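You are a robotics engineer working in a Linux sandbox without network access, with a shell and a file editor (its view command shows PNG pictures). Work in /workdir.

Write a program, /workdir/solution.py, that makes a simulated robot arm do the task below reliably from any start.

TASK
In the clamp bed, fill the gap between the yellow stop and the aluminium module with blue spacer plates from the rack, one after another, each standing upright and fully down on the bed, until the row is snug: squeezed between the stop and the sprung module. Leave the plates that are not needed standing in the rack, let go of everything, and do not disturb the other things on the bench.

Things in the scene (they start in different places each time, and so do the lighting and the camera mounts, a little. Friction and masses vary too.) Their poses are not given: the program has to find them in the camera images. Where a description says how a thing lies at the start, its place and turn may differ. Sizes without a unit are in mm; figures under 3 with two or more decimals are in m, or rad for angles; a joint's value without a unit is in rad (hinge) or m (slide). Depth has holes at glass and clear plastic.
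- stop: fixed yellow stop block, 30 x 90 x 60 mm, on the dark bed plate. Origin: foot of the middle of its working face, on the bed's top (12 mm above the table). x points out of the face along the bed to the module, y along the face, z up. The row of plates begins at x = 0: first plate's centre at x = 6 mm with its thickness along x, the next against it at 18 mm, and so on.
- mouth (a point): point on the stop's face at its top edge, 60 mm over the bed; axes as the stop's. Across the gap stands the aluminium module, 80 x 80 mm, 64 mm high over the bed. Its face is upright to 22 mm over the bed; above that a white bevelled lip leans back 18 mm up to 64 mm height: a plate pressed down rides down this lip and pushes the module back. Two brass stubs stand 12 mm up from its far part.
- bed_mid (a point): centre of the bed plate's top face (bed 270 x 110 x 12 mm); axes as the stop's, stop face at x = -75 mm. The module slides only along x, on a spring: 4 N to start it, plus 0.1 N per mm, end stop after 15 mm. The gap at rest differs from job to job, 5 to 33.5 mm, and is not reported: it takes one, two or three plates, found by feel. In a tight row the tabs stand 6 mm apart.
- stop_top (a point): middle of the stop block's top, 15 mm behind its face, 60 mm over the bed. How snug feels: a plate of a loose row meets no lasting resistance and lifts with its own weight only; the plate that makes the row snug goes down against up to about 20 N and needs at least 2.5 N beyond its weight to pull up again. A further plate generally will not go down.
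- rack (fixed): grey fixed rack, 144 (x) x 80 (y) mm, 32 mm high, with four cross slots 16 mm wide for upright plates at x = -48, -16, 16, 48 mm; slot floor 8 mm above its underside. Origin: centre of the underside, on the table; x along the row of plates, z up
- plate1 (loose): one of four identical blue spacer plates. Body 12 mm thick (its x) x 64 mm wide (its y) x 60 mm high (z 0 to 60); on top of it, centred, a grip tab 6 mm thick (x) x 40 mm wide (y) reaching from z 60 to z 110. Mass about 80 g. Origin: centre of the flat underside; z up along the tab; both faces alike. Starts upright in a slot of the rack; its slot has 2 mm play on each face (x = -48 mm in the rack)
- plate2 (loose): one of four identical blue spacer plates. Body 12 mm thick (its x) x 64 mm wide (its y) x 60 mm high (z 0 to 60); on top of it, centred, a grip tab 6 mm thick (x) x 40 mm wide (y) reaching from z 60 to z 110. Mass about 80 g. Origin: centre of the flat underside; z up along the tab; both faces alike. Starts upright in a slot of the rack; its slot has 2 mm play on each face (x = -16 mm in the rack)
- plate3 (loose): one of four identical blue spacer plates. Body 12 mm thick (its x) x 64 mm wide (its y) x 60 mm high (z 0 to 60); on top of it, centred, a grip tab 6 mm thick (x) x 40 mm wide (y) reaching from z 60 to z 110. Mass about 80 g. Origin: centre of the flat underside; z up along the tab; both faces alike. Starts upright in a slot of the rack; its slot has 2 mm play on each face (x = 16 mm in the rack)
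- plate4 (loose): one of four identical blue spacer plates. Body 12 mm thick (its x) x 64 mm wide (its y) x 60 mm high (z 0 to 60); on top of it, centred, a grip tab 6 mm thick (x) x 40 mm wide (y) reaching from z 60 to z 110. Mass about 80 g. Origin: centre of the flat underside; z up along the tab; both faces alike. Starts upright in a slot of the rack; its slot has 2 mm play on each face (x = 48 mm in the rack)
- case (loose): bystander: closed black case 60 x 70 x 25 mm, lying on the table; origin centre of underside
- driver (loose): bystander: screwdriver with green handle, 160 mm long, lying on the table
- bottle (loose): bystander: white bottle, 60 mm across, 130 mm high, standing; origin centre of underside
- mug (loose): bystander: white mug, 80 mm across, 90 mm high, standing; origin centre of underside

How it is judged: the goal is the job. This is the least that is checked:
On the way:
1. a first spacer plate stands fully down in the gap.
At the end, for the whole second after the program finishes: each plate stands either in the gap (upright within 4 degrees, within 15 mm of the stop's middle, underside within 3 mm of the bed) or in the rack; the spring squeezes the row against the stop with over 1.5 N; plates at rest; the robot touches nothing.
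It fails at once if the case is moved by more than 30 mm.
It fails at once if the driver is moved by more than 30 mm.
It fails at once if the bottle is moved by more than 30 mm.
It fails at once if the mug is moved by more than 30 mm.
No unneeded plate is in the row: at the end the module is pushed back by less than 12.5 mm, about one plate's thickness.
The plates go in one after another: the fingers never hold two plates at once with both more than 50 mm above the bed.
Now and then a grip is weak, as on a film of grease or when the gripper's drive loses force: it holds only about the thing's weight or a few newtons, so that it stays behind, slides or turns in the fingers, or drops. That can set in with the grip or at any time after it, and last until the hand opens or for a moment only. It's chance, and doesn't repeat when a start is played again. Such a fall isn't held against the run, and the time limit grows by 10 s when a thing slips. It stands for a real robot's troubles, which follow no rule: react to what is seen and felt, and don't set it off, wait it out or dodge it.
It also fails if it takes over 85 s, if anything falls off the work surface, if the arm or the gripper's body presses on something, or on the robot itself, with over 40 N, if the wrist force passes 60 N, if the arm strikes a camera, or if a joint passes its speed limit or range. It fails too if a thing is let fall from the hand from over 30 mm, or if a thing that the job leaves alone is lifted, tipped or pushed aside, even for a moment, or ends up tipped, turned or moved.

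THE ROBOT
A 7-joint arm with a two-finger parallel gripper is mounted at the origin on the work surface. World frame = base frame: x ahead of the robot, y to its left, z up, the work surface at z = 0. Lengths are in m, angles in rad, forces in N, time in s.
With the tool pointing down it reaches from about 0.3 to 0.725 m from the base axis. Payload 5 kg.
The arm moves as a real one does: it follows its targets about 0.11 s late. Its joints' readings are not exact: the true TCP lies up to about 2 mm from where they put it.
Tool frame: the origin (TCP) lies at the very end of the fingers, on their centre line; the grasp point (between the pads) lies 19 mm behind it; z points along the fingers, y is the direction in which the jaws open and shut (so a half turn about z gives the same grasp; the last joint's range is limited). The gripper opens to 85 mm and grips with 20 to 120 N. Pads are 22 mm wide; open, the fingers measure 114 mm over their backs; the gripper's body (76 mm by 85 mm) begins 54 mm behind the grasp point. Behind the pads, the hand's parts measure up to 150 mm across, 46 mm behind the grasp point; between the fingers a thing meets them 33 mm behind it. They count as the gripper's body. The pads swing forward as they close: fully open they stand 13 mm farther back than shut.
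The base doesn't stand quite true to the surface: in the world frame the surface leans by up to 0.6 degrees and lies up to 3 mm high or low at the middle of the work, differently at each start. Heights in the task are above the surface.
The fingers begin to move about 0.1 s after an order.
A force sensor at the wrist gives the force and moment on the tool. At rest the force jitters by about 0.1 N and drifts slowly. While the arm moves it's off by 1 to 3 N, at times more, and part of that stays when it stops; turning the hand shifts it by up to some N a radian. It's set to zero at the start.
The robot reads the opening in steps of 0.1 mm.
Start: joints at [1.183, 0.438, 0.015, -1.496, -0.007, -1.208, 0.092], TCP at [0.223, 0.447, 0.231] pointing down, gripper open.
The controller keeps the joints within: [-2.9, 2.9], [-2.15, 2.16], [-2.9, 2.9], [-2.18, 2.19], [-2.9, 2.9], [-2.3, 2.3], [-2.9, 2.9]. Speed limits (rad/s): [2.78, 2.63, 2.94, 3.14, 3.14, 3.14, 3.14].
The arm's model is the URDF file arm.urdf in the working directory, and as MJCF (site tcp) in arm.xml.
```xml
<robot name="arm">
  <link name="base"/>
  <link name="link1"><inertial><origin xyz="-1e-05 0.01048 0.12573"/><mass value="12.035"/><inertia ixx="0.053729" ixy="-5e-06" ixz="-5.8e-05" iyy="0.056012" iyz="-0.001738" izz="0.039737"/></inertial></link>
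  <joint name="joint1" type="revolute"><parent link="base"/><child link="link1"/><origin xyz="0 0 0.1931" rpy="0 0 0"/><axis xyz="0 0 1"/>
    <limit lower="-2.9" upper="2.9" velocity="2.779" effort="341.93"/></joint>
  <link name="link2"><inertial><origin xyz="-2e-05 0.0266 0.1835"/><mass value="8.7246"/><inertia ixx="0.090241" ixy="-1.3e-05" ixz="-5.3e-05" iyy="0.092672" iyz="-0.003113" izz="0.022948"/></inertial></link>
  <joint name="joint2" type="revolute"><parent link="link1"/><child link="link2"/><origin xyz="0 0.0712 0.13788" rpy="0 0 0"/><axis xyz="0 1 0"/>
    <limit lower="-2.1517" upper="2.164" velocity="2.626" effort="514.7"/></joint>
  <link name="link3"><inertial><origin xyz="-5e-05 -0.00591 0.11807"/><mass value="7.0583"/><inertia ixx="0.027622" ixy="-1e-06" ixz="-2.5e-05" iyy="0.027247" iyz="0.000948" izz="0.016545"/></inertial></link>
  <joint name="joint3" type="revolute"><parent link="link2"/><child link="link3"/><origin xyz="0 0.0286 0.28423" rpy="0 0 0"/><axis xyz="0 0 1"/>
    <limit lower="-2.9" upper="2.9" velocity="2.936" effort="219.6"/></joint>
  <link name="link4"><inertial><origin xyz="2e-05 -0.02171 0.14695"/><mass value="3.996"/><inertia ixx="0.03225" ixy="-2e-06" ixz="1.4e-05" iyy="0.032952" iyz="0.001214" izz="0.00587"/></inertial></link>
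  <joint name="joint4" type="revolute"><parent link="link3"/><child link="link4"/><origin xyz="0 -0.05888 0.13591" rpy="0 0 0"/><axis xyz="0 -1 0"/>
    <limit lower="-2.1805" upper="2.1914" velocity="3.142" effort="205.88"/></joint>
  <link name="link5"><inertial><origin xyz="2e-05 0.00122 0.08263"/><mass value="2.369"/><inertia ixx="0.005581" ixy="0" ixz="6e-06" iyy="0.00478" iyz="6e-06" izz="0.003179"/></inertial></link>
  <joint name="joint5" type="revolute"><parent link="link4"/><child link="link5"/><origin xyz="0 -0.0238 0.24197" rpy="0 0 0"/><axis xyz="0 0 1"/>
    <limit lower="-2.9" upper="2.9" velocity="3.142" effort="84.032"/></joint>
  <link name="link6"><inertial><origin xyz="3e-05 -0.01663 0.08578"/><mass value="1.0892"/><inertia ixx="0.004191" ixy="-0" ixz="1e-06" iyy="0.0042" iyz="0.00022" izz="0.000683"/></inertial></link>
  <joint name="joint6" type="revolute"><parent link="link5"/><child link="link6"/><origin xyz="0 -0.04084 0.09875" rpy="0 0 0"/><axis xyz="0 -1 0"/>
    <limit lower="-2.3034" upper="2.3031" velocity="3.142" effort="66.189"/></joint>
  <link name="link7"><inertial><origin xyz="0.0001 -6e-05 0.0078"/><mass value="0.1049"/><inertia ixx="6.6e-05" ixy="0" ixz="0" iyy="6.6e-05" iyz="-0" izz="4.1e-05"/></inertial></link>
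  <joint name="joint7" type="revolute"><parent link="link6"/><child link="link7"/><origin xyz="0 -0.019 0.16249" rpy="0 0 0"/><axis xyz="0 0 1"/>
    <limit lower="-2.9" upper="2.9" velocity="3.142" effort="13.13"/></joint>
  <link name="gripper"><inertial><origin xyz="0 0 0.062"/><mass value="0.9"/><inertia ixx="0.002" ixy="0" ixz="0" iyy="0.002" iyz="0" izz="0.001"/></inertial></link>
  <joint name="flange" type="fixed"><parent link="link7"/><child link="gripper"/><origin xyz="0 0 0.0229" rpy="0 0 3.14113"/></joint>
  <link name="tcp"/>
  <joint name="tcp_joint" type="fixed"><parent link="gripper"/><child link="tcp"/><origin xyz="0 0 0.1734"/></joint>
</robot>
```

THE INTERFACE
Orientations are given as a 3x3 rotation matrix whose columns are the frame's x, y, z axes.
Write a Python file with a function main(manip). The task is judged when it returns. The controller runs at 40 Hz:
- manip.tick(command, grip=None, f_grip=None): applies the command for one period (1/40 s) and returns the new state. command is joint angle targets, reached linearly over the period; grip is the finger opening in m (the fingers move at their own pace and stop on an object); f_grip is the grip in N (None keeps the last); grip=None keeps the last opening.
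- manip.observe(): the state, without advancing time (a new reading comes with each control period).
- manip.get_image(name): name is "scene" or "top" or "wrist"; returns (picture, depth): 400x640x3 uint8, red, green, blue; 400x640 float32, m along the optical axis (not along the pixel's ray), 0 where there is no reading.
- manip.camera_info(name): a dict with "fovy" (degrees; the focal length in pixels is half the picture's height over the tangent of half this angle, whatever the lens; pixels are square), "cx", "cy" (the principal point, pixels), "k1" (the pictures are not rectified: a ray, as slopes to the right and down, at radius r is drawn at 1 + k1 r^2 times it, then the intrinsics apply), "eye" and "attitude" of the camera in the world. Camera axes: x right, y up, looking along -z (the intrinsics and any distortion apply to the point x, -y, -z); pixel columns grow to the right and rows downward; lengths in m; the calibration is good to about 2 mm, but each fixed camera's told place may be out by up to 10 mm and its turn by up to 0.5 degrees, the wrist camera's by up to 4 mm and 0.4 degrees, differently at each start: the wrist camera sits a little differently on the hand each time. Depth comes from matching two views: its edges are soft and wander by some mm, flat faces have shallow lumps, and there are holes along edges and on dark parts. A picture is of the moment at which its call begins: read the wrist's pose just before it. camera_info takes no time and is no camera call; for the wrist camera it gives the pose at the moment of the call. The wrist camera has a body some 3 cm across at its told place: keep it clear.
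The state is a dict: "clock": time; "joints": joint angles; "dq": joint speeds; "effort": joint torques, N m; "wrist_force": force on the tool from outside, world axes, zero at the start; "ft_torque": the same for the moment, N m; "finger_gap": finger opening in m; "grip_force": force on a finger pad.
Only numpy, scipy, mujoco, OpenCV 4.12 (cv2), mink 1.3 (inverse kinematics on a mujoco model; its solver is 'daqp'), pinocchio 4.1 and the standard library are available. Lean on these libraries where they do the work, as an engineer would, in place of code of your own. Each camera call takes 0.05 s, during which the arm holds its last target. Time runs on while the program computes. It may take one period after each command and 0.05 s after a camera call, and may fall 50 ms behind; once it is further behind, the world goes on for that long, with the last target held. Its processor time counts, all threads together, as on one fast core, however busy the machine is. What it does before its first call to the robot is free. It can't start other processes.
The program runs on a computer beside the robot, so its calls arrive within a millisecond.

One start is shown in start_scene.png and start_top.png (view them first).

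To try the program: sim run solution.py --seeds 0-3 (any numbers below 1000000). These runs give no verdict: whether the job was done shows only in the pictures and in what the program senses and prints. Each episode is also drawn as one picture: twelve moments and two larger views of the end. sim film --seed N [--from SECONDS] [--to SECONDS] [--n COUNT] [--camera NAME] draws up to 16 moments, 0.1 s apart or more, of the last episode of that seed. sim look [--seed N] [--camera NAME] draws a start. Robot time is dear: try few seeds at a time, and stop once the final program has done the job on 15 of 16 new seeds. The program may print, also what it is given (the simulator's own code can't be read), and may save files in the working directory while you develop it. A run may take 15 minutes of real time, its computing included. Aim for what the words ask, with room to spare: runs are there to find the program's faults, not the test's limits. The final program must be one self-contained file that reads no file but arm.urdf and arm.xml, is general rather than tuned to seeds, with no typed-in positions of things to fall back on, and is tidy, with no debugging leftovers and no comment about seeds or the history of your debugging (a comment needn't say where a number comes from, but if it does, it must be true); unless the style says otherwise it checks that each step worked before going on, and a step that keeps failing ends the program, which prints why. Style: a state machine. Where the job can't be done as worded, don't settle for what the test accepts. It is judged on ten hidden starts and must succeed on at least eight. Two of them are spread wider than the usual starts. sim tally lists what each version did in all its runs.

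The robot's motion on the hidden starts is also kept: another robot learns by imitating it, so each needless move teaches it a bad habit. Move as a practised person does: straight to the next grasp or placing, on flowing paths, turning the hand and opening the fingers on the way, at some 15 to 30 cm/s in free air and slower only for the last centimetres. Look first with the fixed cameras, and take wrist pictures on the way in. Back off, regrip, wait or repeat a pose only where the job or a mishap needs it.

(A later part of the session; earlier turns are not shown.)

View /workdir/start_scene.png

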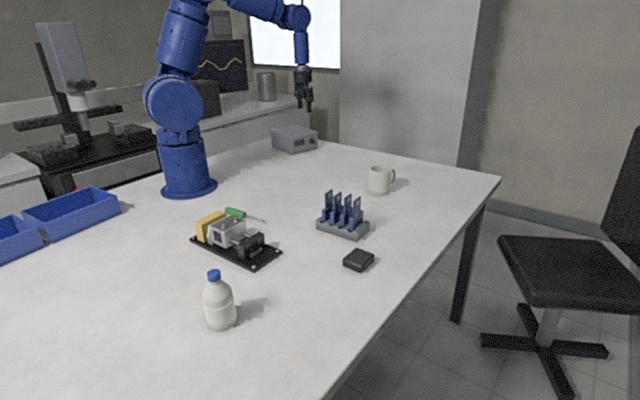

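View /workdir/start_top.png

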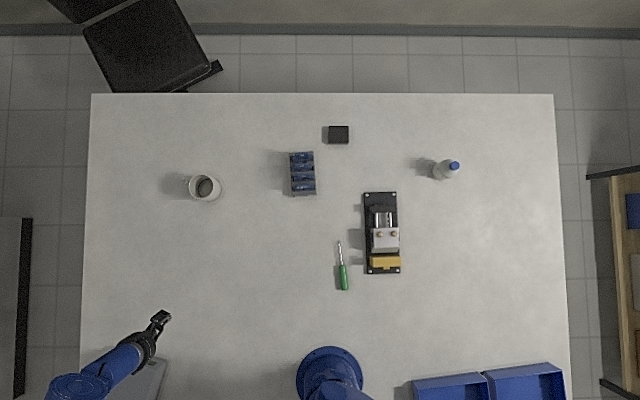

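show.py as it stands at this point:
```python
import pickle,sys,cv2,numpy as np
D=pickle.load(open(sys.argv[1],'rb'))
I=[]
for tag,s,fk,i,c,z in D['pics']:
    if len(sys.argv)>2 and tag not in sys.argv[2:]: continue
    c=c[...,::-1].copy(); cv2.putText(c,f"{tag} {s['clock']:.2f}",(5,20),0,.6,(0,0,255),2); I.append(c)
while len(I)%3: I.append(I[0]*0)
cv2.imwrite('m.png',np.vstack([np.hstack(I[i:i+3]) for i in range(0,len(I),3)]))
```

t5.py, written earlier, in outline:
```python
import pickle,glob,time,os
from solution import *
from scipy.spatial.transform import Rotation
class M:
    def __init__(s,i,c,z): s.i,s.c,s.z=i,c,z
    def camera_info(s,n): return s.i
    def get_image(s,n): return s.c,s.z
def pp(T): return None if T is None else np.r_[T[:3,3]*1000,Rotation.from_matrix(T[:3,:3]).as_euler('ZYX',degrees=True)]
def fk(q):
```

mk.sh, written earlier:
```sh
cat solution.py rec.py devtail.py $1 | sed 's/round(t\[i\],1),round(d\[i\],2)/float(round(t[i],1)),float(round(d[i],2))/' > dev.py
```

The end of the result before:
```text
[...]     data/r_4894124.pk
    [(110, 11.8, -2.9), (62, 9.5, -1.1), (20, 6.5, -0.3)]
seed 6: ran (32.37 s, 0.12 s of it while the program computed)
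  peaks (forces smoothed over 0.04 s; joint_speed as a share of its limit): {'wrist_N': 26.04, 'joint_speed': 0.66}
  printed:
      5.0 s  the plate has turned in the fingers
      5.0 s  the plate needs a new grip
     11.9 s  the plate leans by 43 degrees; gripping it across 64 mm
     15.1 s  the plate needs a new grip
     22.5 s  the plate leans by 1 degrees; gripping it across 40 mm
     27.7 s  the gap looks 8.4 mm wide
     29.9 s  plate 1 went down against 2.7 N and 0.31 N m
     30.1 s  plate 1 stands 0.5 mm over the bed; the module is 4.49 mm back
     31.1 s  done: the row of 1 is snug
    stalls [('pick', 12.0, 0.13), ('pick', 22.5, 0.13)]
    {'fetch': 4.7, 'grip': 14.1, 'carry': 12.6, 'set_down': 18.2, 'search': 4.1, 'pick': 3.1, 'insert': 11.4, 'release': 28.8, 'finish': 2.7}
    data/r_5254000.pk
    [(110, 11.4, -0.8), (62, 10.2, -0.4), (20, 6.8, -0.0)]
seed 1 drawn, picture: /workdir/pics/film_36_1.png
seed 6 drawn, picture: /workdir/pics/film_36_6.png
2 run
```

```bash
cd /workdir; cat > h.py <<'E'

def HOOK(job,m):
    # test harness: has the first plate set down leaning in open space, so that it topples flat
    rng=np.random.default_rng(int(abs(m.camera_info("top")["eye"][0])*1e7))
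    st=dict(a=0,b=0); fits,plan=job.grasp_fits_row,job.plan_spot
    def f():
        st['a']+=1; return st['a']>1 and fits()
    def p(plate,*a,**k):
        st['b']+=1
        if st['b']>1: return plan(plate,*a,**k)
        plate=plate.copy(); plate[:2,3]=.58,.02
        return shift(z=.0015)@plan(plate,*a,**k)@turn(y=rng.choice([-.24,.24]))
    job.grasp_fits_row,job.plan_spot=f,p
E
sh mk.sh h.py; sim run dev.py --seeds 7-8
```

```text
seed 7: ran (50.51 s, 0.11 s of it while the program computed)
  peaks (forces smoothed over 0.04 s; joint_speed as a share of its limit): {'wrist_N': 31.48, 'joint_speed': 0.6}
  printed:
      4.9 s  the plate has turned in the fingers
      4.9 s  the plate needs a new grip
     10.8 s  the plate leans by 67 degrees; gripping it across 64 mm
     13.4 s  the plate needs a new grip
     20.8 s  the plate leans by 90 degrees; gripping it across 64 mm
     23.4 s  the plate needs a new grip
     32.3 s  the plate leans by 1 degrees; gripping it across 40 mm
     35.8 s  the gap looks 18.9 mm wide
     38.0 s  plate 1 went down against 0.3 N and -0.49 N m
     38.2 s  plate 1 stands 0.3 mm over the bed; the module is 0.41 mm back
     41.6 s  the plate slipped from the fingers
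     42.1 s  the plate leans by 0 degrees; gripping it across 40 mm
     48.0 s  plate 2 went down against 3.4 N and 0.71 N m
     48.2 s  plate 2 stands 0.5 mm over the bed; the module is 5.58 mm back
     49.2 s  done: the row of 2 is snug
    stalls [('pick', 10.8, 0.13), ('pick', 32.3, 0.12)]
    {'fetch': 4.1, 'grip': 19.8, 'carry': 9.6, 'set_down': 18.2, 'search': 2.9, 'pick': 3.2, 'insert': 13.0, 'release': 34.2, 'finish': 2.5}
    data/r_4693580.pk
    [(110, 13.9, -1.7), (62, 11.3, -0.4), (20, 7.6, -0.3), (110, 23.5, -1.2), (62, 21.3, 0.6), (20, 19.5, -0.0)]
seed 8: stopped at 25.09 s: the force at the wrist passed 60 N (25.09 s, 0.23 s of it while the program computed)
  peaks (forces smoothed over 0.04 s; joint_speed as a share of its limit): {'wrist_N': 61.89, 'joint_speed': 0.58}
  printed:
      5.2 s  the plate has turned in the fingers
      5.2 s  the plate needs a new grip
     10.1 s  the plate leans by 89 degrees; gripping it across 64 mm
     12.2 s  the plate needs a new grip
     18.4 s  the plate leans by 89 degrees; gripping it across 64 mm
     21.0 s  the plate needs a new grip
     25.1 s  the hand was blocked
    -0.010), SLOW)
        ~~~~~~^^^^^^^^^^^^^^^^^^^^^^^^^^^^^^^^^
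      File "/workdir/dev.py", line 571, in go
        self.step()
        ~~~~~~~~~^^
      File "/workdir/dev.py", line 556, in step
        self.state = self.manip.tick(self.joints, grip=self.opening, f_grip=self.squeeze)
                     ~~~~~~~~~~~~~~~^^^^^^^^^^^^^^^^^^^^^^^^^^^^^^^^^^^^^^^^^^^^^^^^^^^^^
      File "/workdir/dev.py", line 1184, in tick
        r=s.m.tick(q,grip=grip,f_grip=f_grip); s.log.append((s.tag,np.array(q),grip,r)); return r
    Over: ended
    
    stalls [('pick', 10.1, 0.21), ('pick', 18.4, 0.17)]
    {'fetch': 4.3, 'grip': 19.7, 'carry': 11.2, 'set_down': 57.6, 'search': 4.1, 'pick': 4.8, 'back_off': 77.1}
    data/r_5174556.pk
    []
seed 7 drawn, picture: /workdir/pics/film_38_7.png
seed 8 drawn, picture: /workdir/pics/film_38_8.png
2 run
```

```bash
cd /workdir; cp data/r_5174556.pk data/s8.pk; python show.py data/s8.pk search:wrist pick:wrist set_down:wrist; cat > a6.py <<'E'
from t5 import *
import sys
D=pickle.load(open(sys.argv[1],'rb')); t0,t1=float(sys.argv[2]),float(sys.argv[3])
for n,(tag,q,g,s) in enumerate(D['log']):
    if t0<s['clock']<t1 and n%int(sys.argv[4])==0: print(tag,'%.2f'%s['clock'],pp(fk(q)@DOWN)[:3],pp(fk(s['joints'])@DOWN),s['wrist_force'],s['ft_torque'],'%.1f %.0f'%(s['finger_gap']*1000,s['grip_force']),s['joints'])
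E
python a6.py data/s8.pk 23.6 25.2 2; sim film --seed 8 --from 20 --to 25 --n 8
```

View /workdir/m.png

```text
set_down 23.65 [ 453.02 -102.51  198.76] [ 452.29 -101.8   214.96   55.18   45.2     0.11] [ 1.61  1.6  -0.62] [ 0.55 -0.39 -0.01] 59.4 76 [ 0.24  0.8  -0.   -1.32 -0.49 -1.65 -0.6 ]
set_down 23.70 [ 453.02 -102.51  190.83] [ 452.31 -102.3   209.55   54.94   45.49   -0.04] [-0.67  1.12  0.93] [ 0.44 -0.29 -0.02] 59.4 76 [ 0.24  0.81 -0.   -1.32 -0.49 -1.64 -0.6 ]
set_down 23.75 [ 453.02 -102.51  182.91] [ 453.47 -102.51  202.73   54.79   45.39   -0.32] [ 2.58  0.28 -0.7 ] [ 0.48 -0.35  0.01] 59.4 76 [ 0.24  0.82 -0.   -1.33 -0.49 -1.63 -0.59]
set_down 23.80 [ 453.02 -102.51  174.98] [ 453.65 -102.7   195.62   54.73   45.33   -0.45] [ 2.66  1.1  -0.07] [ 0.47 -0.32 -0.01] 59.4 76 [ 0.24  0.83 -0.   -1.34 -0.49 -1.61 -0.58]
set_down 23.85 [ 453.02 -102.51  167.05] [ 453.41 -102.92  188.08   54.73   45.34   -0.48] [-0.1  -0.12 -1.33] [ 0.48 -0.31 -0.02] 59.4 76 [ 0.24  0.84 -0.   -1.35 -0.49 -1.6  -0.57]
set_down 23.90 [ 453.02 -102.51  159.13] [ 453.28 -103.09  179.93   54.76   45.37   -0.46] [ 0.4  -0.42  0.07] [ 0.47 -0.31 -0.01] 59.4 76 [ 0.24  0.85 -0.   -1.35 -0.49 -1.58 -0.56]
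set_down 23.95 [ 453.02 -102.51  151.2 ] [ 453.31 -102.97  171.24   54.86   45.41   -0.39] [-0.05 -0.01 -0.01] [ 0.47 -0.32 -0.01] 59.4 76 [ 0.24  0.86 -0.   -1.36 -0.49 -1.57 -0.56]
set_down 24.00 [ 453.02 -102.51  143.27] [ 453.36 -102.56  162.17   55.01   45.45   -0.27] [-1.26 -0.52  0.02] [ 0.49 -0.32 -0.01] 59.4 76 [ 0.24  0.87 -0.   -1.36 -0.49 -1.56 -0.55]
set_down 24.05 [ 453.02 -102.51  135.35] [ 453.36 -102.09  153.07   55.17   45.48   -0.13] [ 0.41  0.27 -0.89] [ 0.49 -0.33 -0.01] 59.4 76 [ 0.24  0.88  0.   -1.37 -0.49 -1.54 -0.54]
set_down 24.10 [ 453.02 -102.51  127.42] [ 453.28 -101.74  144.21   55.3    45.52   -0.02] [ 0.05 -0.2  -0.01] [ 0.49 -0.32 -0.02] 59.4 76 [ 0.24  0.9   0.   -1.37 -0.5  -1.53 -0.53]
set_down 24.15 [ 453.02 -102.51  119.49] [ 453.19 -101.55  135.7    55.38   45.54    0.05] [-0.54 -0.6   0.12] [ 0.49 -0.34 -0.  ] 59.4 76 [ 0.24  0.91  0.   -1.38 -0.5  -1.52 -0.53]
set_down 24.20 [ 453.02 -102.51  111.57] [ 453.11 -101.63  127.48   55.4    45.56    0.08] [-1.    0.52 -0.65] [ 0.49 -0.33 -0.02] 59.4 76 [ 0.24  0.92  0.   -1.38 -0.5  -1.5  -0.52]
set_down 24.30 [ 453.03 -102.51  103.69] [ 452.27 -102.32  113.47   55.48   45.69    0.26] [ 0.49 -0.3  -0.92] [ 0.51 -0.33 -0.01] 59.4 76 [ 0.24  0.94  0.   -1.38 -0.5  -1.48 -0.51]
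set_down 24.35 [ 453.05 -102.47   96.12] [ 452.22 -102.58  108.49   55.42   45.69    0.23] [-0.42  0.85 -0.47] [ 0.47 -0.31 -0.02] 59.4 76 [ 0.24  0.95  0.   -1.38 -0.5  -1.47 -0.5 ]
set_down 24.40 [ 453.12 -102.37   89.21] [ 453.06 -102.58  102.97   55.28   45.55    0.05] [-0.49  1.83  0.22] [ 0.46 -0.32 -0.01] 59.4 76 [ 0.23  0.96  0.   -1.39 -0.5  -1.46 -0.5 ]
set_down 24.45 [ 453.24 -102.19   83.21] [ 453.73 -102.44   96.74   55.2    45.39   -0.06] [1.28 0.57 0.32] [ 0.47 -0.33 -0.  ] 59.4 76 [ 0.23  0.97  0.   -1.39 -0.5  -1.45 -0.49]
set_down 24.50 [ 453.43 -101.91   78.12] [ 453.87 -102.24   90.07   55.23   45.24   -0.05] [-0.04  1.52 -0.38] [ 0.48 -0.33 -0.01] 59.4 76 [ 0.23  0.98  0.   -1.39 -0.5  -1.44 -0.49]
set_down 24.55 [ 453.66 -101.57   73.68] [ 453.73 -102.17   83.58   55.33   45.08    0.03] [ 0.5   0.17 -0.65] [ 0.5  -0.32 -0.01] 59.4 76 [ 0.23  0.98  0.   -1.39 -0.5  -1.43 -0.48]
set_down 24.60 [ 453.9  -101.21   69.55] [ 453.66 -102.21   77.83   55.45   44.86    0.1 ] [ 0.66  1.62 -1.7 ] [ 0.51 -0.33 -0.02] 59.4 76 [ 0.23  0.99  0.   -1.4  -0.5  -1.41 -0.48]
set_down 24.65 [ 454.16 -100.83   65.47] [ 453.88 -102.33   73.07   55.53   44.55    0.1 ] [ 0.22  0.11 -1.4 ] [ 0.5  -0.33 -0.01] 59.4 76 [ 0.23  0.99  0.   -1.4  -0.5  -1.4  -0.48]
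set_down 24.70 [ 454.41 -100.46   61.39] [ 454.5  -102.5    69.24   55.55   44.16    0.01] [ 0.31  0.31 -1.54] [ 0.47 -0.32 -0.01] 59.4 76 [ 0.23  1.    0.   -1.41 -0.5  -1.39 -0.48]
set_down 24.75 [ 454.66 -100.09   57.31] [ 454.93 -102.07   65.58   55.49   43.65   -0.04] [-0.86  0.46 -1.14] [ 0.46 -0.32 -0.01] 59.4 76 [ 0.23  1.    0.   -1.41 -0.5  -1.38 -0.48]
set_down 24.80 [454.9  -99.73  53.31] [ 455.25 -101.33   61.91   55.41   43.09   -0.06] [-0.75  0.2   0.26] [ 0.48 -0.31 -0.02] 59.4 76 [ 0.22  1.    0.   -1.41 -0.49 -1.36 -0.48]
set_down 24.85 [455.11 -99.42  49.53] [ 455.7  -100.75   58.33   55.35   42.56   -0.11] [-0.36  0.7   0.43] [ 0.46 -0.31 -0.01] 59.4 76 [ 0.22  1.    0.   -1.42 -0.49 -1.35 -0.47]
set_down 24.90 [455.27 -99.19  46.13] [ 455.99 -100.27   54.61   55.32   42.1    -0.12] [0.64 0.41 0.65] [ 0.45 -0.31 -0.01] 59.4 76 [ 0.22  1.    0.   -1.42 -0.49 -1.34 -0.47]
set_down 24.95 [455.36 -99.05  43.17] [456.   -99.88  50.88  55.32  41.72  -0.09] [0.64 1.05 0.07] [ 0.46 -0.3  -0.01] 59.4 76 [ 0.22  1.    0.   -1.43 -0.49 -1.33 -0.47]
set_down 25.00 [455.41 -98.99  40.58] [455.87 -99.61  47.34  55.33  41.46  -0.04] [1.68 1.19 0.35] [ 0.45 -0.3  -0.01] 59.4 76 [ 0.22  1.    0.   -1.43 -0.49 -1.32 -0.47]
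set_down 25.05 [455.42 -98.97  38.22] [ 455.25 -100.23   45.47   55.37   41.51    0.03] [11.14 -3.66 56.38] [-6.14  2.5   1.42] 59.4 80 [ 0.22  1.01  0.   -1.43 -0.49 -1.31 -0.47]
picture: /workdir/pics/part_3_8.png
```

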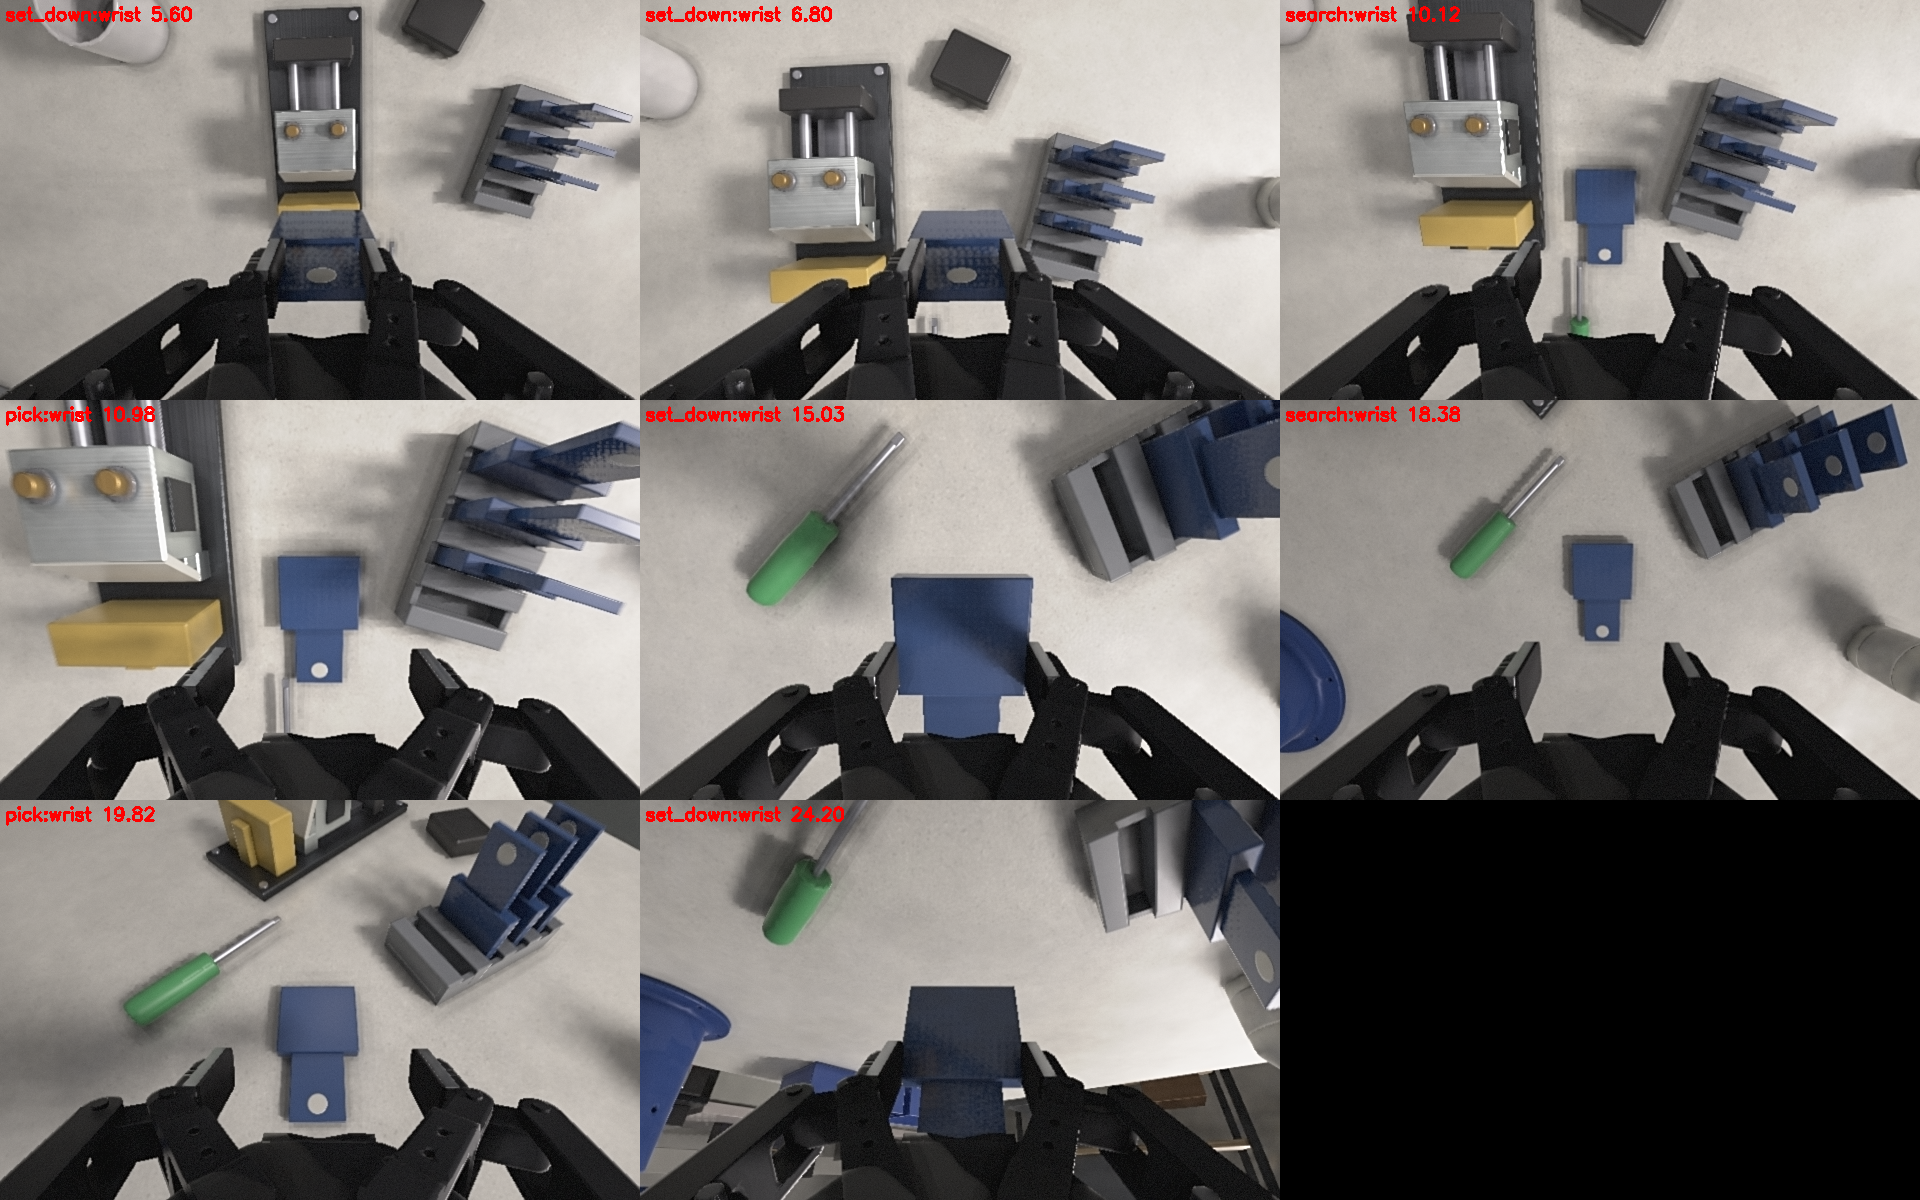

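```bash
cd /workdir && cat -n solution.py | sed -n 1,620p
```

```bash
cd /workdir && cat -n solution.py | sed -n 620,1250p; cat h.py; cat mk.sh
```

```text
     1	"""Fill the gap of the clamp bed with spacer plates until the row is snug.
     2	
     3	A plate is gripped across the width of its tab, with the pads set a little towards the
     4	module so that they miss the neighbouring tab. The top camera finds the stop and the rack;
     5	wrist pictures taken on the way in refine them and show how the plate sits in the hand.
     6	The row is snug when a plate is felt to ride on the module and the module then stays back.
     7	
     8	States:    survey > fetch > grip > carry > insert > release > fetch ... > finish
     9	Mishaps:   search > pick > grip > carry | insert | set_down
    10	
    11	Poses are 4x4 matrices in the world frame. Lengths are in m, forces in N, times in s.
    12	"""
    13	from collections import Counter, deque
    14	from itertools import cycle, product
    15	
    16	import cv2
    17	import mink
    18	import mujoco
    19	import numpy as np
    20	from scipy.spatial import cKDTree
    21	
    22	cv2.setNumThreads(1)
    23	inv = np.linalg.inv
    24	norm = np.linalg.norm
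    25	
    26	# The things. A box is (centre, half sizes) in the thing's own frame.
    27	PLATE = [((0, 0, 0.030), (0.006, 0.032, 0.030)), ((0, 0, 0.085), (0.003, 0.020, 0.025))]
    28	PLATE_CORNERS = np.array([np.add(centre, np.multiply(half, signs))
    29	                          for centre, half in PLATE for signs in product((-1, 1), repeat=3)])
    30	STOP = [((-0.015, 0, 0.030), (0.015, 0.045, 0.030))]
    31	GAP = [((0.04, 0, 0.065), (0.05, 0.08, 0.065))]             # with room for a plate that leans in it
    32	SLOTS = (-0.048, -0.016, 0.016, 0.048)
    33	SLOT_FLOOR = 0.008
    34	FULL_RACK = [((0, 0, 0.016), (0.072, 0.040, 0.016))] + [
    35	    (np.add(centre, (x, 0, SLOT_FLOOR)), half) for x in SLOTS for centre, half in PLATE]
    36	THICKNESS = 0.012
    37	PLATE_HEIGHT = 0.110
    38	TAB_WIDTH = 0.040
    39	TAB_THICKNESS = 0.006
    40	BODY_WIDTH = 0.064
    41	BED_TOP = 0.012
    42	STOP_HEIGHT = 0.060
    43	MODULE_HEIGHT = 0.064
    44	LIP_LEAN = 0.018
    45	STUB_HEIGHT = 0.076
    46	STUB_SETBACK = 0.060        # of the brass stubs from the module's face
    47	STUB_SPACING = 0.0435
    48	
    49	# The hand.
    50	PAD_HALF_WIDTH = 0.011
    51	PAD_MARK = -0.019           # tool z behind which 90 % of an open pad's last stretch is seen
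    52	OPENING = {TAB_WIDTH: 0.062, BODY_WIDTH: 0.085, TAB_THICKNESS: 0.034}       # by the width to be gripped
    53	BODY_SETBACK = 0.006        # of the fingertips from the TCP when they grip a plate's body
    54	CLOSING_FORCE = 25.0        # light, as the pads swing forward and push the plate down as they squeeze
    55	GRIP_FORCE = 70.0
    56	PAD_OFFSET = 0.006          # of the pads' middle from the tab's, towards the module
    57	GRIP_HEIGHT = 0.080         # of the fingertips over the plate's underside
    58	
    59	# The motion.
    60	DT = 1 / 40
    61	FAST, STEADY, SLOW, PRESS, CREEP = 0.28, 0.16, 0.08, 0.045, 0.005
    62	EMPTY_HEIGHT = 0.180        # of the fingertips over the table, travelling
    63	CARRY_HEIGHT = 0.155        # of the plate's underside over the table, travelling
    64	TURNING_HEIGHT = 0.235      # of the fingertips over the table while a stray plate is turned
    65	FIRST_PLAY = 0.0010         # left between the first plate and the stop, for the spring to close
    66	ROW_PLAY = 0.0005           # and between a further plate and the row
    67	MODULE_TRAVEL = 0.013       # the farthest the module is pushed back
    68	SNUG_IF_FELT = 0.00025      # how far the module must stay back in a snug row, if it was felt to push
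    69	SNUG_IF_SEEN = 0.001        # and if it was not
    70	FREE_AIR_FORCE = 22.0
    71	JAM_FORCE = 36.0
    72	
    73	DOWN = np.diag([1.0, -1.0, -1.0, 1.0])
    74	UP = np.array([0.0, 0.0, 1.0])
    75	
    76	
    77	class Failure(Exception):
    78	    """The job cannot go on."""
    79	
    80	
    81	class Dropped(Exception):
    82	    """The plate has left the fingers."""
    83	
    84	
    85	class Blocked(Exception):
    86	    """The hand has met more force than the move allows."""
    87	
    88	
    89	# ---------------------------------------------------------------- geometry
    90	
    91	def shift(x=0.0, y=0.0, z=0.0):
    92	    pose = np.eye(4)
    93	    pose[:3, 3] = x, y, z
    94	    return pose
    95	
    96	
    97	def turn(x=0.0, y=0.0, z=0.0):
    98	    pose = np.eye(4)
    99	    pose[:3, :3] = cv2.Rodrigues(np.array([x, y, z], float))[0]
   100	    return pose
   101	
   102	
   103	def frame(origin, x_axis, z_axis=UP):
   104	    """The pose with this z axis whose x axis comes nearest to x_axis."""
   105	    z = np.asarray(z_axis) / norm(z_axis)
   106	    y = np.cross(z, x_axis)
   107	    y /= norm(y)
   108	    pose = shift(*origin)
   109	    pose[:3, :3] = np.column_stack([np.cross(y, z), y, z])
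   110	    return pose
   111	
   112	
   113	def local(pose, points):
   114	    return (points - pose[:3, 3]) @ pose[:3, :3]
   115	
   116	
   117	def world(pose, points):
   118	    return points @ pose[:3, :3].T + pose[:3, 3]
   119	
   120	
   121	def at_height(pose, z):
   122	    return shift(z=z - pose[2, 3]) @ pose
   123	
   124	
   125	def lean(pose):
   126	    """The angle of a pose's z axis from the vertical."""
   127	    return np.arccos(np.clip(pose[2, 2], -1, 1))
   128	
   129	
   130	def seated(pose, table, height):
   131	    """The pose made level with the table and put at height over it."""
   132	    pose = inv(table) @ pose
   133	    return table @ frame((*pose[:2, 3], height), pose[:3, 0])
   134	
   135	
   136	def facing(pose, direction):
   137	    """The pose or its half turn about z, whichever has its x axis on the side of direction."""
   138	    return pose if pose[:3, 0] @ direction >= 0 else pose @ turn(z=np.pi)
   139	
   140	
   141	def tilt_and_heading(tool):
   142	    """A tool's tilt from pointing down, as a rotation vector, and its turn about the vertical.
   143	
   144	    The turn is counted to either side of straight out from the base, as the last joint's range is.
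   145	    """
   146	    axis = np.cross(-UP, tool[:3, 2])
   147	    tilt = axis / np.sinc(lean(tool @ DOWN) / np.pi)
   148	    x, y, _ = tool[:3, 0] @ turn(*tilt)[:3, :3]
   149	    bearing = np.arctan2(tool[1, 3], tool[0, 3])
   150	    return np.r_[tilt, bearing + (np.arctan2(y, x) - bearing + np.pi) % (2 * np.pi) - np.pi]
   151	
   152	
   153	def between(start, goal, part):
   154	    """The tool pose part of the way from start to goal."""
   155	    *tilt, heading = (1 - part) * tilt_and_heading(start) + part * tilt_and_heading(goal)
   156	    return shift(*(1 - part) * start[:3, 3] + part * goal[:3, 3]) @ turn(*tilt) @ turn(z=heading) @ DOWN
   157	
   158	
   159	def thinned(points, count):
   160	    return points[np.linspace(0, len(points) - 1, min(count, len(points))).astype(int)]
   161	
   162	
   163	def distance_to(boxes, pose, points):
   164	    """Each point's distance from the nearest of the boxes; 0 inside one."""
   165	    points = local(pose, points)
   166	    squares = [np.maximum(np.abs(points - centre) - half, 0) ** 2 @ np.ones(3) for centre, half in boxes]
   167	    return np.sqrt(np.min(squares, axis=0))
   168	
   169	
   170	def visible_faces(boxes, eye):
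   171	    """The faces of the boxes that look towards eye, as flat boxes: centres, half sizes."""
   172	    centres, halves = np.array(boxes).transpose(1, 0, 2)
   173	    normals = np.vstack([np.eye(3), -np.eye(3)])[:, None]
   174	    centres, halves = centres + normals * halves, halves * (normals == 0)
   175	    seen = (normals * (eye - centres)).sum(axis=2) > 0
   176	    return centres[seen], halves[seen]
   177	
   178	
   179	def misses(faces, points):
   180	    """The vector to each point from the nearest spot on the faces."""
   181	    centres, halves = faces
   182	    away = points[:, None] - centres
   183	    away -= away.clip(-halves, halves)
   184	    return away[np.arange(len(points)), np.einsum("nfk,nfk->nf", away, away).argmin(axis=1)]
   185	
   186	
   187	def scan(boxes, pose, points, eye, moves):
   188	    """The pose after that one of the moves which brings the boxes' faces nearest the points."""
   189	    faces = visible_faces(boxes, local(pose, eye))
   190	    points = local(pose, thinned(points, 120))
   191	    return pose @ min(moves, key=lambda move: norm(misses(faces, local(move, points)), axis=1).clip(0, 0.006).mean()
   192	                      + 0.003 * norm(move[:3, 3]))
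   193	
   194	
   195	def fit_boxes(boxes, pose, points, eye, free=(0, 1, 2, 3, 4, 5), reach=0.004, rounds=7):
   196	    """Robust ICP: move the boxes' faces that look towards eye onto the points.
   197	
   198	    free lists what may change: shifts (0-2) along and turns (3-5) about the pose's axes.
   199	    reach is about how far off the first pose may be.
   200	    Returns the fitted pose and the share of the points that lie on it.
   201	    """
   202	    free = list(free)
   203	    faces = visible_faces(boxes, local(pose, eye))
   204	    points = thinned(points, 450)
   205	    for scale in np.geomspace(reach, 0.001, rounds):
   206	        inside = local(pose, points)
   207	        away = misses(faces, inside)
   208	        distances = norm(away, axis=1) + 1e-9
   209	        away /= distances[:, None]
   210	        pivot = inside.mean(axis=0)
   211	        jacobian = np.hstack([away, np.cross(inside - pivot, away) / 0.03])[:, free]
   212	        weighted = jacobian.T / (1 + (distances / scale) ** 2) ** 2
   213	        twist = np.zeros(6)
   214	        twist[free] = np.linalg.solve(weighted @ jacobian + 0.3 * np.eye(len(free)), weighted @ distances)
   215	        pose = pose @ shift(*(pivot + twist[:3])) @ turn(*twist[3:] / 0.03) @ shift(*-pivot)
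   216	    return pose, np.mean(distances < 0.002)
   217	
   218	
   219	def densest(points, radius, least):
   220	    """The largest group of points within radius of their middle, or None if smaller than least."""
   221	    if len(points) < least:
   222	        return None
   223	    starts = thinned(points, 100)
   224	    middle = starts[cKDTree(points).query_ball_point(starts, radius, return_length=True).argmax()]
   225	    for _ in range(3):
   226	        group = points[norm(points - middle, axis=1) < radius]
   227	        middle = group.mean(axis=0)
   228	    return group if len(group) >= least else None
   229	
   230	
   231	def principal_axes(points):
   232	    """Rows: the directions of least to greatest spread."""
   233	    return np.linalg.eigh(np.cov(points.T))[1].T
   234	
   235	
   236	# ---------------------------------------------------------------- vision
   237	
   238	class View:
   239	    """One picture as a point cloud in the world frame, with its blue and yellow parts marked."""
   240	
   241	    rays = {}
   242	
   243	    def __init__(self, manip, name, correction=0.0):
   244	        self.name = name
   245	        self.info = manip.camera_info(name)
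   246	        picture, self.depth = manip.get_image(name)
   247	        self.eye = self.info["eye"] + correction
   248	        self.pose = shift(*self.eye)
   249	        self.pose[:3, :3] = self.info["attitude"]
   250	        self.focal = self.depth.shape[0] / 2 / np.tan(np.radians(self.info["fovy"]) / 2)
   251	        if name not in self.rays:
   252	            self.rays[name] = self.undistorted_rays()
   253	        relief = cv2.morphologyEx(self.depth, cv2.MORPH_GRADIENT, np.ones((3, 3), np.uint8))
   254	        self.valid = (self.depth > 0) & (relief < 0.06 * self.depth)
   255	        white = np.median(picture[::16, ::16].reshape(-1, 3), axis=0)
   256	        picture = cv2.transform(cv2.blur(picture, (3, 3)), np.diag(white.mean() / white))
   257	        colours = cv2.cvtColor(picture, cv2.COLOR_RGB2HSV)
   258	        red, _, blue = cv2.split(picture)
   259	        self.blue = (cv2.inRange(colours, (95, 40, 0), (130, 255, 255)) > 0) & (cv2.subtract(blue, red) > 10)
   260	        self.yellow = cv2.inRange(colours, (10, 70, 40), (36, 255, 255)) > 0
   261	
   262	    def undistorted_rays(self):
   263	        rows, columns = np.indices(self.depth.shape, dtype=np.float32).reshape(2, -1)
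   264	        right, up = (columns - self.info["cx"]) / self.focal, (self.info["cy"] - rows) / self.focal
   265	        stretch = 1.0
   266	        for _ in range(3):
   267	            stretch = 1 + self.info["k1"] * (right ** 2 + up ** 2) / stretch ** 2
   268	        return np.column_stack([right / stretch, up / stretch, -np.ones_like(rows)])
   269	
   270	    def points(self, mask=True, every=1):
   271	        chosen = np.flatnonzero(self.valid & mask)[::every]
   272	        return world(self.pose, self.rays[self.name][chosen] * self.depth.ravel()[chosen, None])
   273	
   274	    def project(self, points):
   275	        """The row and column of the picture's pixel nearest to each point, and its depth."""
   276	        x, y, z = local(self.pose, points).T
   277	        scale = self.focal / -z * (1 + self.info["k1"] * (x ** 2 + y ** 2) / z ** 2)
   278	        rows = np.rint(self.info["cy"] - scale * y).astype(int).clip(0, self.depth.shape[0] - 1)
   279	        columns = np.rint(self.info["cx"] + scale * x).astype(int).clip(0, self.depth.shape[1] - 1)
   280	        return rows, columns, -z
   281	
   282	    def within(self, pose, low, high, mask=True):
   283	        """The points between two corners that are given in the frame pose."""
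   284	        corners = np.array(list(product(*zip(low, high))))
   285	        rows, columns, _ = self.project(world(pose, corners))
   286	        window = np.zeros_like(self.valid)
   287	        window[rows.min():rows.max() + 1, columns.min():columns.max() + 1] = True
   288	        points = self.points(window & mask)
   289	        inside = local(pose, points)
   290	        return points[((inside > low) & (inside < high)).all(axis=1)]
   291	
   292	    def sees_through(self, plate):
   293	        """The share of a supposed plate in whose place the camera sees something farther away."""
   294	        samples = np.array([(0, y, z) for y in (-0.014, 0, 0.014) for z in np.linspace(0.005, 0.105, 15)])
   295	        rows, columns, depths = self.project(world(plate, samples))
   296	        return np.mean(self.depth[rows, columns] > depths + 0.004)
   297	
   298	
   299	def on_bench(points):
   300	    """The points over the part of the bench that the arm can work on."""
   301	    radius = np.hypot(points[:, 0], points[:, 1])
   302	    return points[(radius > 0.22) & (radius < 0.9) & (points[:, 0] > 0.16) & (np.abs(points[:, 2]) < 0.16)]
   303	
   304	
   305	def find_table(view):
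   306	    """A frame in the table's surface, with z along its normal."""
   307	    points = on_bench(view.points(every=53))
   308	    design = np.column_stack([points[:, :2], np.ones(len(points))])
   309	    plane = np.zeros(3)
   310	    for band in (0.03, 0.01, 0.004, 0.003):
< truncated lines 311-338 >
...= view.within(middle, (-0.11, -0.04, MODULE_HEIGHT - 0.005), (0.11, 0.04, MODULE_HEIGHT + 0.005),
   339	                         ~view.yellow)
   340	    if len(module) < 60:
   341	        return None
   342	    return facing(middle, np.median(module, axis=0) - middle[:3, 3]) @ shift(x=0.015)
   343	
   344	
   345	def slide_rack(view, rack):
   346	    """Slide a rough pose of the full rack onto what is seen there; returns it and those points."""
   347	    points = view.within(rack, (-0.1, -0.06, 0.02), (0.1, 0.06, 0.124))
   348	    if len(points) < 150:
   349	        return None, points
   350	    for axis in np.eye(3)[:2]:
   351	        rack = scan(FULL_RACK, rack, points, view.eye,
   352	                    [shift(*step * axis) for step in np.arange(-0.024, 0.025, 0.004)])
   353	    return rack, points
   354	
   355	
   356	def tall_things(view, table):
   357	    """Groups of points in the table's frame that stand as tall as plates; blue ones first."""
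   358	    for mask in (view.blue, ~view.yellow):
   359	        tall = local(table, on_bench(view.points(mask)))
   360	        tall = tall[(tall[:, 2] > 0.05) & (tall[:, 2] < 0.122)]
   361	        while (group := densest(tall, 0.075, 60)) is not None:
   362	            yield group
   363	            tall = tall[norm(tall - group.mean(axis=0), axis=1) > 0.075]
   364	
   365	
   366	def spot_rack(view, table):
   367	    """The rack's rough pose from above, or None: the first tall thing that has its shape."""
   368	    angles = np.radians(np.arange(-90, 90, 1.0))
   369	    directions = np.column_stack([np.cos(angles), np.sin(angles), 0 * angles])
   370	    for group in tall_things(view, table):
   371	        # The plates make a comb at the slots' pitch.
   372	        phases = np.exp(2j * np.pi * (group @ directions.T) / (SLOTS[1] - SLOTS[0]))
   373	        along = directions[np.abs((group[:, 2] - 0.05) @ phases).argmax()]
   374	        rack, points = slide_rack(view, table @ frame((*group[:, :2].mean(axis=0), 0), along))
   375	        if rack is not None:
   376	            rack, _ = fit_boxes(FULL_RACK, rack, points, view.eye, (0, 1, 5), 0.006)
   377	            faces = visible_faces(FULL_RACK, local(rack, view.eye))
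   378	            hits = norm(misses(faces, local(rack, points)), axis=1) < 0.003
   379	            if hits.sum() > 250 and hits.mean() > 0.45:
   380	                return rack
   381	    return None
   382	
   383	
   384	def locate_rack(view, rough):
   385	    """The pose of the full rack from a wrist picture, or None."""
   386	    rack, points = slide_rack(view, seated(rough, find_table(view), 0))
   387	    if rack is None:
   388	        return None
   389	    rack, share = fit_boxes(FULL_RACK, rack, points, view.eye, (0, 1, 5), 0.005)
   390	    return rack if share > 0.6 else None
   391	
   392	
   393	def find_module(view, stop):
   394	    """The middle of the module's face as (x, y) in the stop's frame, by its two stubs, or None."""
   395	    for mask in (view.yellow, ~view.blue):
   396	        tops = view.within(stop, (0.045, -0.055, STUB_HEIGHT - 0.003), (0.125, 0.055, STUB_HEIGHT + 0.004), mask)
   397	        tops = local(stop, tops)[:, :2]
   398	        if len(tops) < 60:
   399	            continue
   400	        left = tops[:, 1] > tops[:, 1].mean()
   401	        stubs = np.array([tops[left].mean(axis=0), tops[~left].mean(axis=0)])
   402	        if abs(norm(stubs[0] - stubs[1]) - STUB_SPACING) < 0.002:
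   403	            return stubs.mean(axis=0) - (STUB_SETBACK, 0)
   404	    return None
   405	
   406	
   407	def locate_stop(view, rough):
   408	    """The stop's pose from a wrist picture in which a plate may hide much of it, or None."""
   409	    stop = seated(rough, find_table(view), BED_TOP)
   410	    points = view.within(stop, (-0.06, -0.075, 0.035), (0.03, 0.075, 0.063), view.yellow)
   411	    if len(points) < 150:
   412	        return None
   413	    stop = stop @ shift(x=np.percentile(local(stop, points)[:, 0], 95))
   414	    module = find_module(view, stop)
   415	    if module is None:
   416	        return None
   417	    stop, share = fit_boxes(STOP, stop @ shift(y=module[1]), points, view.eye, (0, 5))
   418	    return stop if share > 0.7 else None
   419	
   420	
   421	def locate_row_end(view, expected):
   422	    """The frame of the upright face, the stop's or a plate's, that is near expected; or None."""
   423	    points = view.within(expected, (-0.006, -0.028, 0.004), (0.005, 0.028, 0.055))
   424	    if len(points) < 100:
   425	        return None
   426	    end, share = fit_boxes(STOP, expected, points, view.eye, (0, 5))
   427	    return end if share > 0.7 else None
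   428	
   429	
   430	def plate_near(view, expected, others, free=(0, 1, 2, 3, 4, 5)):
   431	    """The pose of the plate that is about at expected, perhaps slid or turned at its tab; or None."""
   432	    # Glare can hide the blue, so whatever lies right along the plate's middle counts too.
   433	    points = np.vstack([view.within(expected, (-0.04, -0.036, -0.03), (0.04, 0.036, 0.135), view.blue),
   434	                        view.within(expected, (-0.007, -0.016, 0.015), (0.008, 0.016, 0.125), ~view.blue)])
   435	    points = thinned(points, 900)
   436	    for other in others:
   437	        points = points[distance_to(PLATE, other, points) > 0.003]
   438	    if len(points) < 120:
   439	        return None
   440	    slides = [shift(z=z) for z in np.arange(-0.028, 0.025, 0.004)]
   441	    for swing in np.radians([0, 10, -10, 22, -22]):
   442	        guess = expected @ shift(z=0.095) @ turn(y=swing) @ shift(z=-0.095)
   443	        plate, share = fit_boxes(PLATE, scan(PLATE, guess, points, view.eye, slides), points, view.eye, free)
   444	        if share > 0.75 and view.sees_through(plate) < 0.1:
   445	            return plate
   446	    return None
   447	
   448	
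   449	def plate_among(view, points, table):
   450	    """The pose of a plate that stands, leans or lies in any way among these points, or None."""
   451	    thin, middling, long = principal_axes(points)
   452	    along = np.r_[principal_axes(points[:, :2])[1], 0]
   453	    across = np.cross(along, UP)
   454	    attitudes = [(across, UP), (along, UP)] + [
   455	        (x_axis, sign * z_axis) for sign in (1, -1)
   456	        for x_axis, z_axis in ((across, along), (UP, along), (thin, long), (thin, middling))]
   457	    best, best_score = None, 0.55
   458	    for x_axis, z_axis in attitudes:
   459	        attitude = frame((0, 0, 0), x_axis, z_axis)
   460	        low, high = np.percentile(local(attitude, points), [2, 98], axis=0)
   461	        x, y, _ = (low + high) / 2
   462	        for z in (low[2], high[2] - PLATE_HEIGHT):
   463	            guess = attitude @ shift(x, y, z)
   464	            guess = shift(z=np.percentile(points[:, 2], 98) - world(guess, PLATE_CORNERS)[:, 2].max()) @ guess
   465	            plate, _ = fit_boxes(PLATE, guess, points, view.eye, reach=0.012)
   466	            plate, share = fit_boxes(PLATE, plate, points, view.eye)
   467	            score = share - 2 * view.sees_through(plate)
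   468	            if score > best_score + 0.01 and local(table, world(plate, PLATE_CORNERS))[:, 2].min() > -0.003:
   469	                best, best_score = plate, score
   470	    return best
   471	
   472	
   473	# ---------------------------------------------------------------- motion
   474	
   475	class Arm:
   476	    """Streams tool poses to the robot and watches the grip and the wrist force.
   477	
   478	    An aim runs along straight legs at constant speed. The robot is given the aim's moving
   479	    average, which rounds the corners and ramps the speed.
   480	    """
   481	
   482	    WINDOW = np.hanning(17)[1:-1] / np.hanning(17).sum()
   483	    SETTLING = len(WINDOW) * DT
   484	    TURN_RATE = 1.2
   485	    JOINT_RATE = 2.0
   486	    LEAST_RADIUS = 0.32
   487	
   488	    def __init__(self, manip):
   489	        self.manip = manip
   490	        self.state = manip.observe()
   491	        self.model = mujoco.MjModel.from_xml_path("arm.xml")
   492	        self.model.jnt_range[2] = -0.6, 0.6         # keeps the elbow up
   493	        self.data = mujoco.MjData(self.model)
   494	        self.joints = self.state["joints"].copy()
   495	        self.solver = mink.Configuration(self.model, self.joints)
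   496	        self.reach = mink.FrameTask("tcp", "site", position_cost=1.0, orientation_cost=0.3)
   497	        self.posture = mink.PostureTask(self.model, cost=[0, 0, 1e-3, 0, 0, 0, 0])
   498	        self.posture.set_target(np.zeros(7))
   499	        self.limits = [mink.ConfigurationLimit(self.model, min_distance_from_limits=0.05)]
   500	        self.trail = deque(maxlen=len(self.WINDOW))
   501	        self.halt(self.tool)
   502	        self.opening = None
   503	        self.squeeze = CLOSING_FORCE
   504	        self.held_width = None
   505	        self.force_limit = FREE_AIR_FORCE
   506	
   507	    def forward(self, joints):
   508	        self.data.qpos[:] = joints
   509	        mujoco.mj_kinematics(self.model, self.data)
   510	        pose = shift(*self.data.site("tcp").xpos)
   511	        pose[:3, :3] = self.data.site("tcp").xmat.reshape(3, 3)
   512	        return pose
   513	
   514	    def inverse(self, pose, joints):
   515	        self.solver.update(joints)
   516	        self.reach.set_target(mink.SE3.from_matrix(pose))
   517	        for _ in range(2):
   518	            step = mink.solve_ik(self.solver, [self.reach, self.posture], 1.0, "daqp", 1e-5, limits=self.limits)
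   519	            self.solver.integrate_inplace(step, 1.0)
   520	        return self.solver.q
   521	
   522	    def rehearse(self, poses, joints=None):
   523	        """The joints after taking the tool from joints through the poses; None if they cannot do it."""
   524	        joints = self.joints if joints is None else joints
   525	        for goal in poses:
   526	            start = self.forward(joints)
   527	            for part in np.linspace(0, 1, 11)[1:]:
   528	                pose = between(start, goal, part)
   529	                last, joints = joints, self.inverse(pose, joints)
   530	                wrist_straight = joints[5] > -0.2
   531	                if (wrist_straight or np.abs(joints - last).max() > 0.6 or abs(joints[6]) > 2.7
   532	                        or np.abs(self.forward(joints) - pose).max() > 0.01):
   533	                    return None
   534	        return joints
   535	
   536	    @property
   537	    def tool(self):
   538	        return self.forward(self.state["joints"])
   539	
   540	    @property
   541	    def force(self):
   542	        return self.state["wrist_force"]
   543	
   544	    def halt(self, pose=None):
   545	        """Give up the rest of the move and stay at pose, by default the last one commanded."""
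   546	        self.aim = self.command = self.command if pose is None else pose
   547	        self.trail.extend([self.aim] * self.trail.maxlen)
   548	
   549	    def step(self):
   550	        self.trail.append(self.aim)
   551	        mean = np.tensordot(self.WINDOW, np.array(self.trail), 1)
   552	        self.command = frame(mean[:3, 3], mean[:3, 0], mean[:3, 2])
   553	        move = self.inverse(self.command, self.joints) - self.joints
   554	        move /= max(1.0, np.abs(move).max() / (self.JOINT_RATE * DT))
   555	        self.joints = self.joints + move
   556	        self.state = self.manip.tick(self.joints, grip=self.opening, f_grip=self.squeeze)
   557	        if self.held_width is not None and self.state["finger_gap"] < 0.7 * self.held_width:
   558	            raise Dropped
   559	        if norm(self.force) > self.force_limit:
   560	            raise Blocked
   561	
   562	    def go(self, goal, speed, until=lambda: False):
   563	        """Run the aim to goal; the arm is still on its way then. Returns whether until ended it."""
   564	        start = self.aim
   565	        swing = norm(tilt_and_heading(goal) - tilt_and_heading(start))
   566	        duration = max(norm(goal[:3, 3] - start[:3, 3]) / speed, swing / self.TURN_RATE)
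   567	        least = min(self.LEAST_RADIUS, norm(start[:2, 3]), norm(goal[:2, 3]))
   568	        for part in np.linspace(0, 1, max(1, round(duration / DT)) + 1)[1:]:
   569	            self.aim = between(start, goal, part)
   570	            self.aim[:2, 3] *= max(1.0, least / norm(self.aim[:2, 3]))
   571	            self.step()
   572	            if until():
   573	                return True
   574	        return False
   575	
   576	    def wait(self, seconds, until=lambda: False):
   577	        """Let the arm close in on its aim. Returns whether until ended the wait."""
   578	        for _ in range(round(seconds / DT)):
   579	            self.step()
   580	            if until():
   581	                return True
   582	        return False
   583	
   584	    def cross_to(self, goal, clear):
   585	        """Rise straight to the height clear, then curve over to goal at goal's height."""
   586	        if self.aim[2, 3] < clear:
   587	            self.go(at_height(self.aim, clear), FAST)
   588	        climb = goal[2, 3] - self.aim[2, 3]
   589	        span = norm(goal[:2, 3] - self.aim[:2, 3])
   590	        if 0 < climb < span:
   591	            self.go(at_height(between(self.aim, goal, climb / span), goal[2, 3]), FAST)
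   592	        self.go(goal, FAST)
   593	
   594	    def open(self, opening):
   595	        """Open the fingers and wait until they are clear of what they held."""
   596	        self.opening, self.held_width, self.force_limit = opening, None, np.inf
   597	        if not self.wait(1.0, lambda: self.state["finger_gap"] > opening - 0.012):
   598	            raise Failure("the fingers do not open")
   599	        self.force_limit = FREE_AIR_FORCE
   600	
   601	
   602	def within_reach(tool):
   603	    """A quick test: whether the wrist's centre is at a workable distance from the shoulder."""
   604	    return 0.40 < norm(world(tool, np.array([0, 0, -0.359])) - (0, 0, 0.331)) < 0.755
   605	
   606	
   607	def hand_boxes(opening):
   608	    """The hand, the wrist camera and the wrist in the tool frame, with a margin."""
   609	    fingers = [((0, side * (opening / 2 + 0.007), -0.028), (0.011, 0.008, 0.021)) for side in (1, -1)]
   610	    return fingers + [((0, 0, -0.080), (0.024, 0.078, 0.028)), ((0, 0, -0.135), (0.048, 0.048, 0.065)),
   611	                      ((0.065, 0, -0.143), (0.027, 0.027, 0.027)), ((0, 0, -0.290), (0.060, 0.060, 0.100))]
   612	
   613	
   614	# ---------------------------------------------------------------- the job
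   615	
   616	TAB_GRASP = shift(x=PAD_OFFSET, z=GRIP_HEIGHT) @ DOWN       # the tool in the plate's frame
   617	
   618	
   619	def slanted_grasp(plate, degrees):
   620	    """(The tool in a fallen plate's frame, the width gripped), from above at this angle to the tab."""
```

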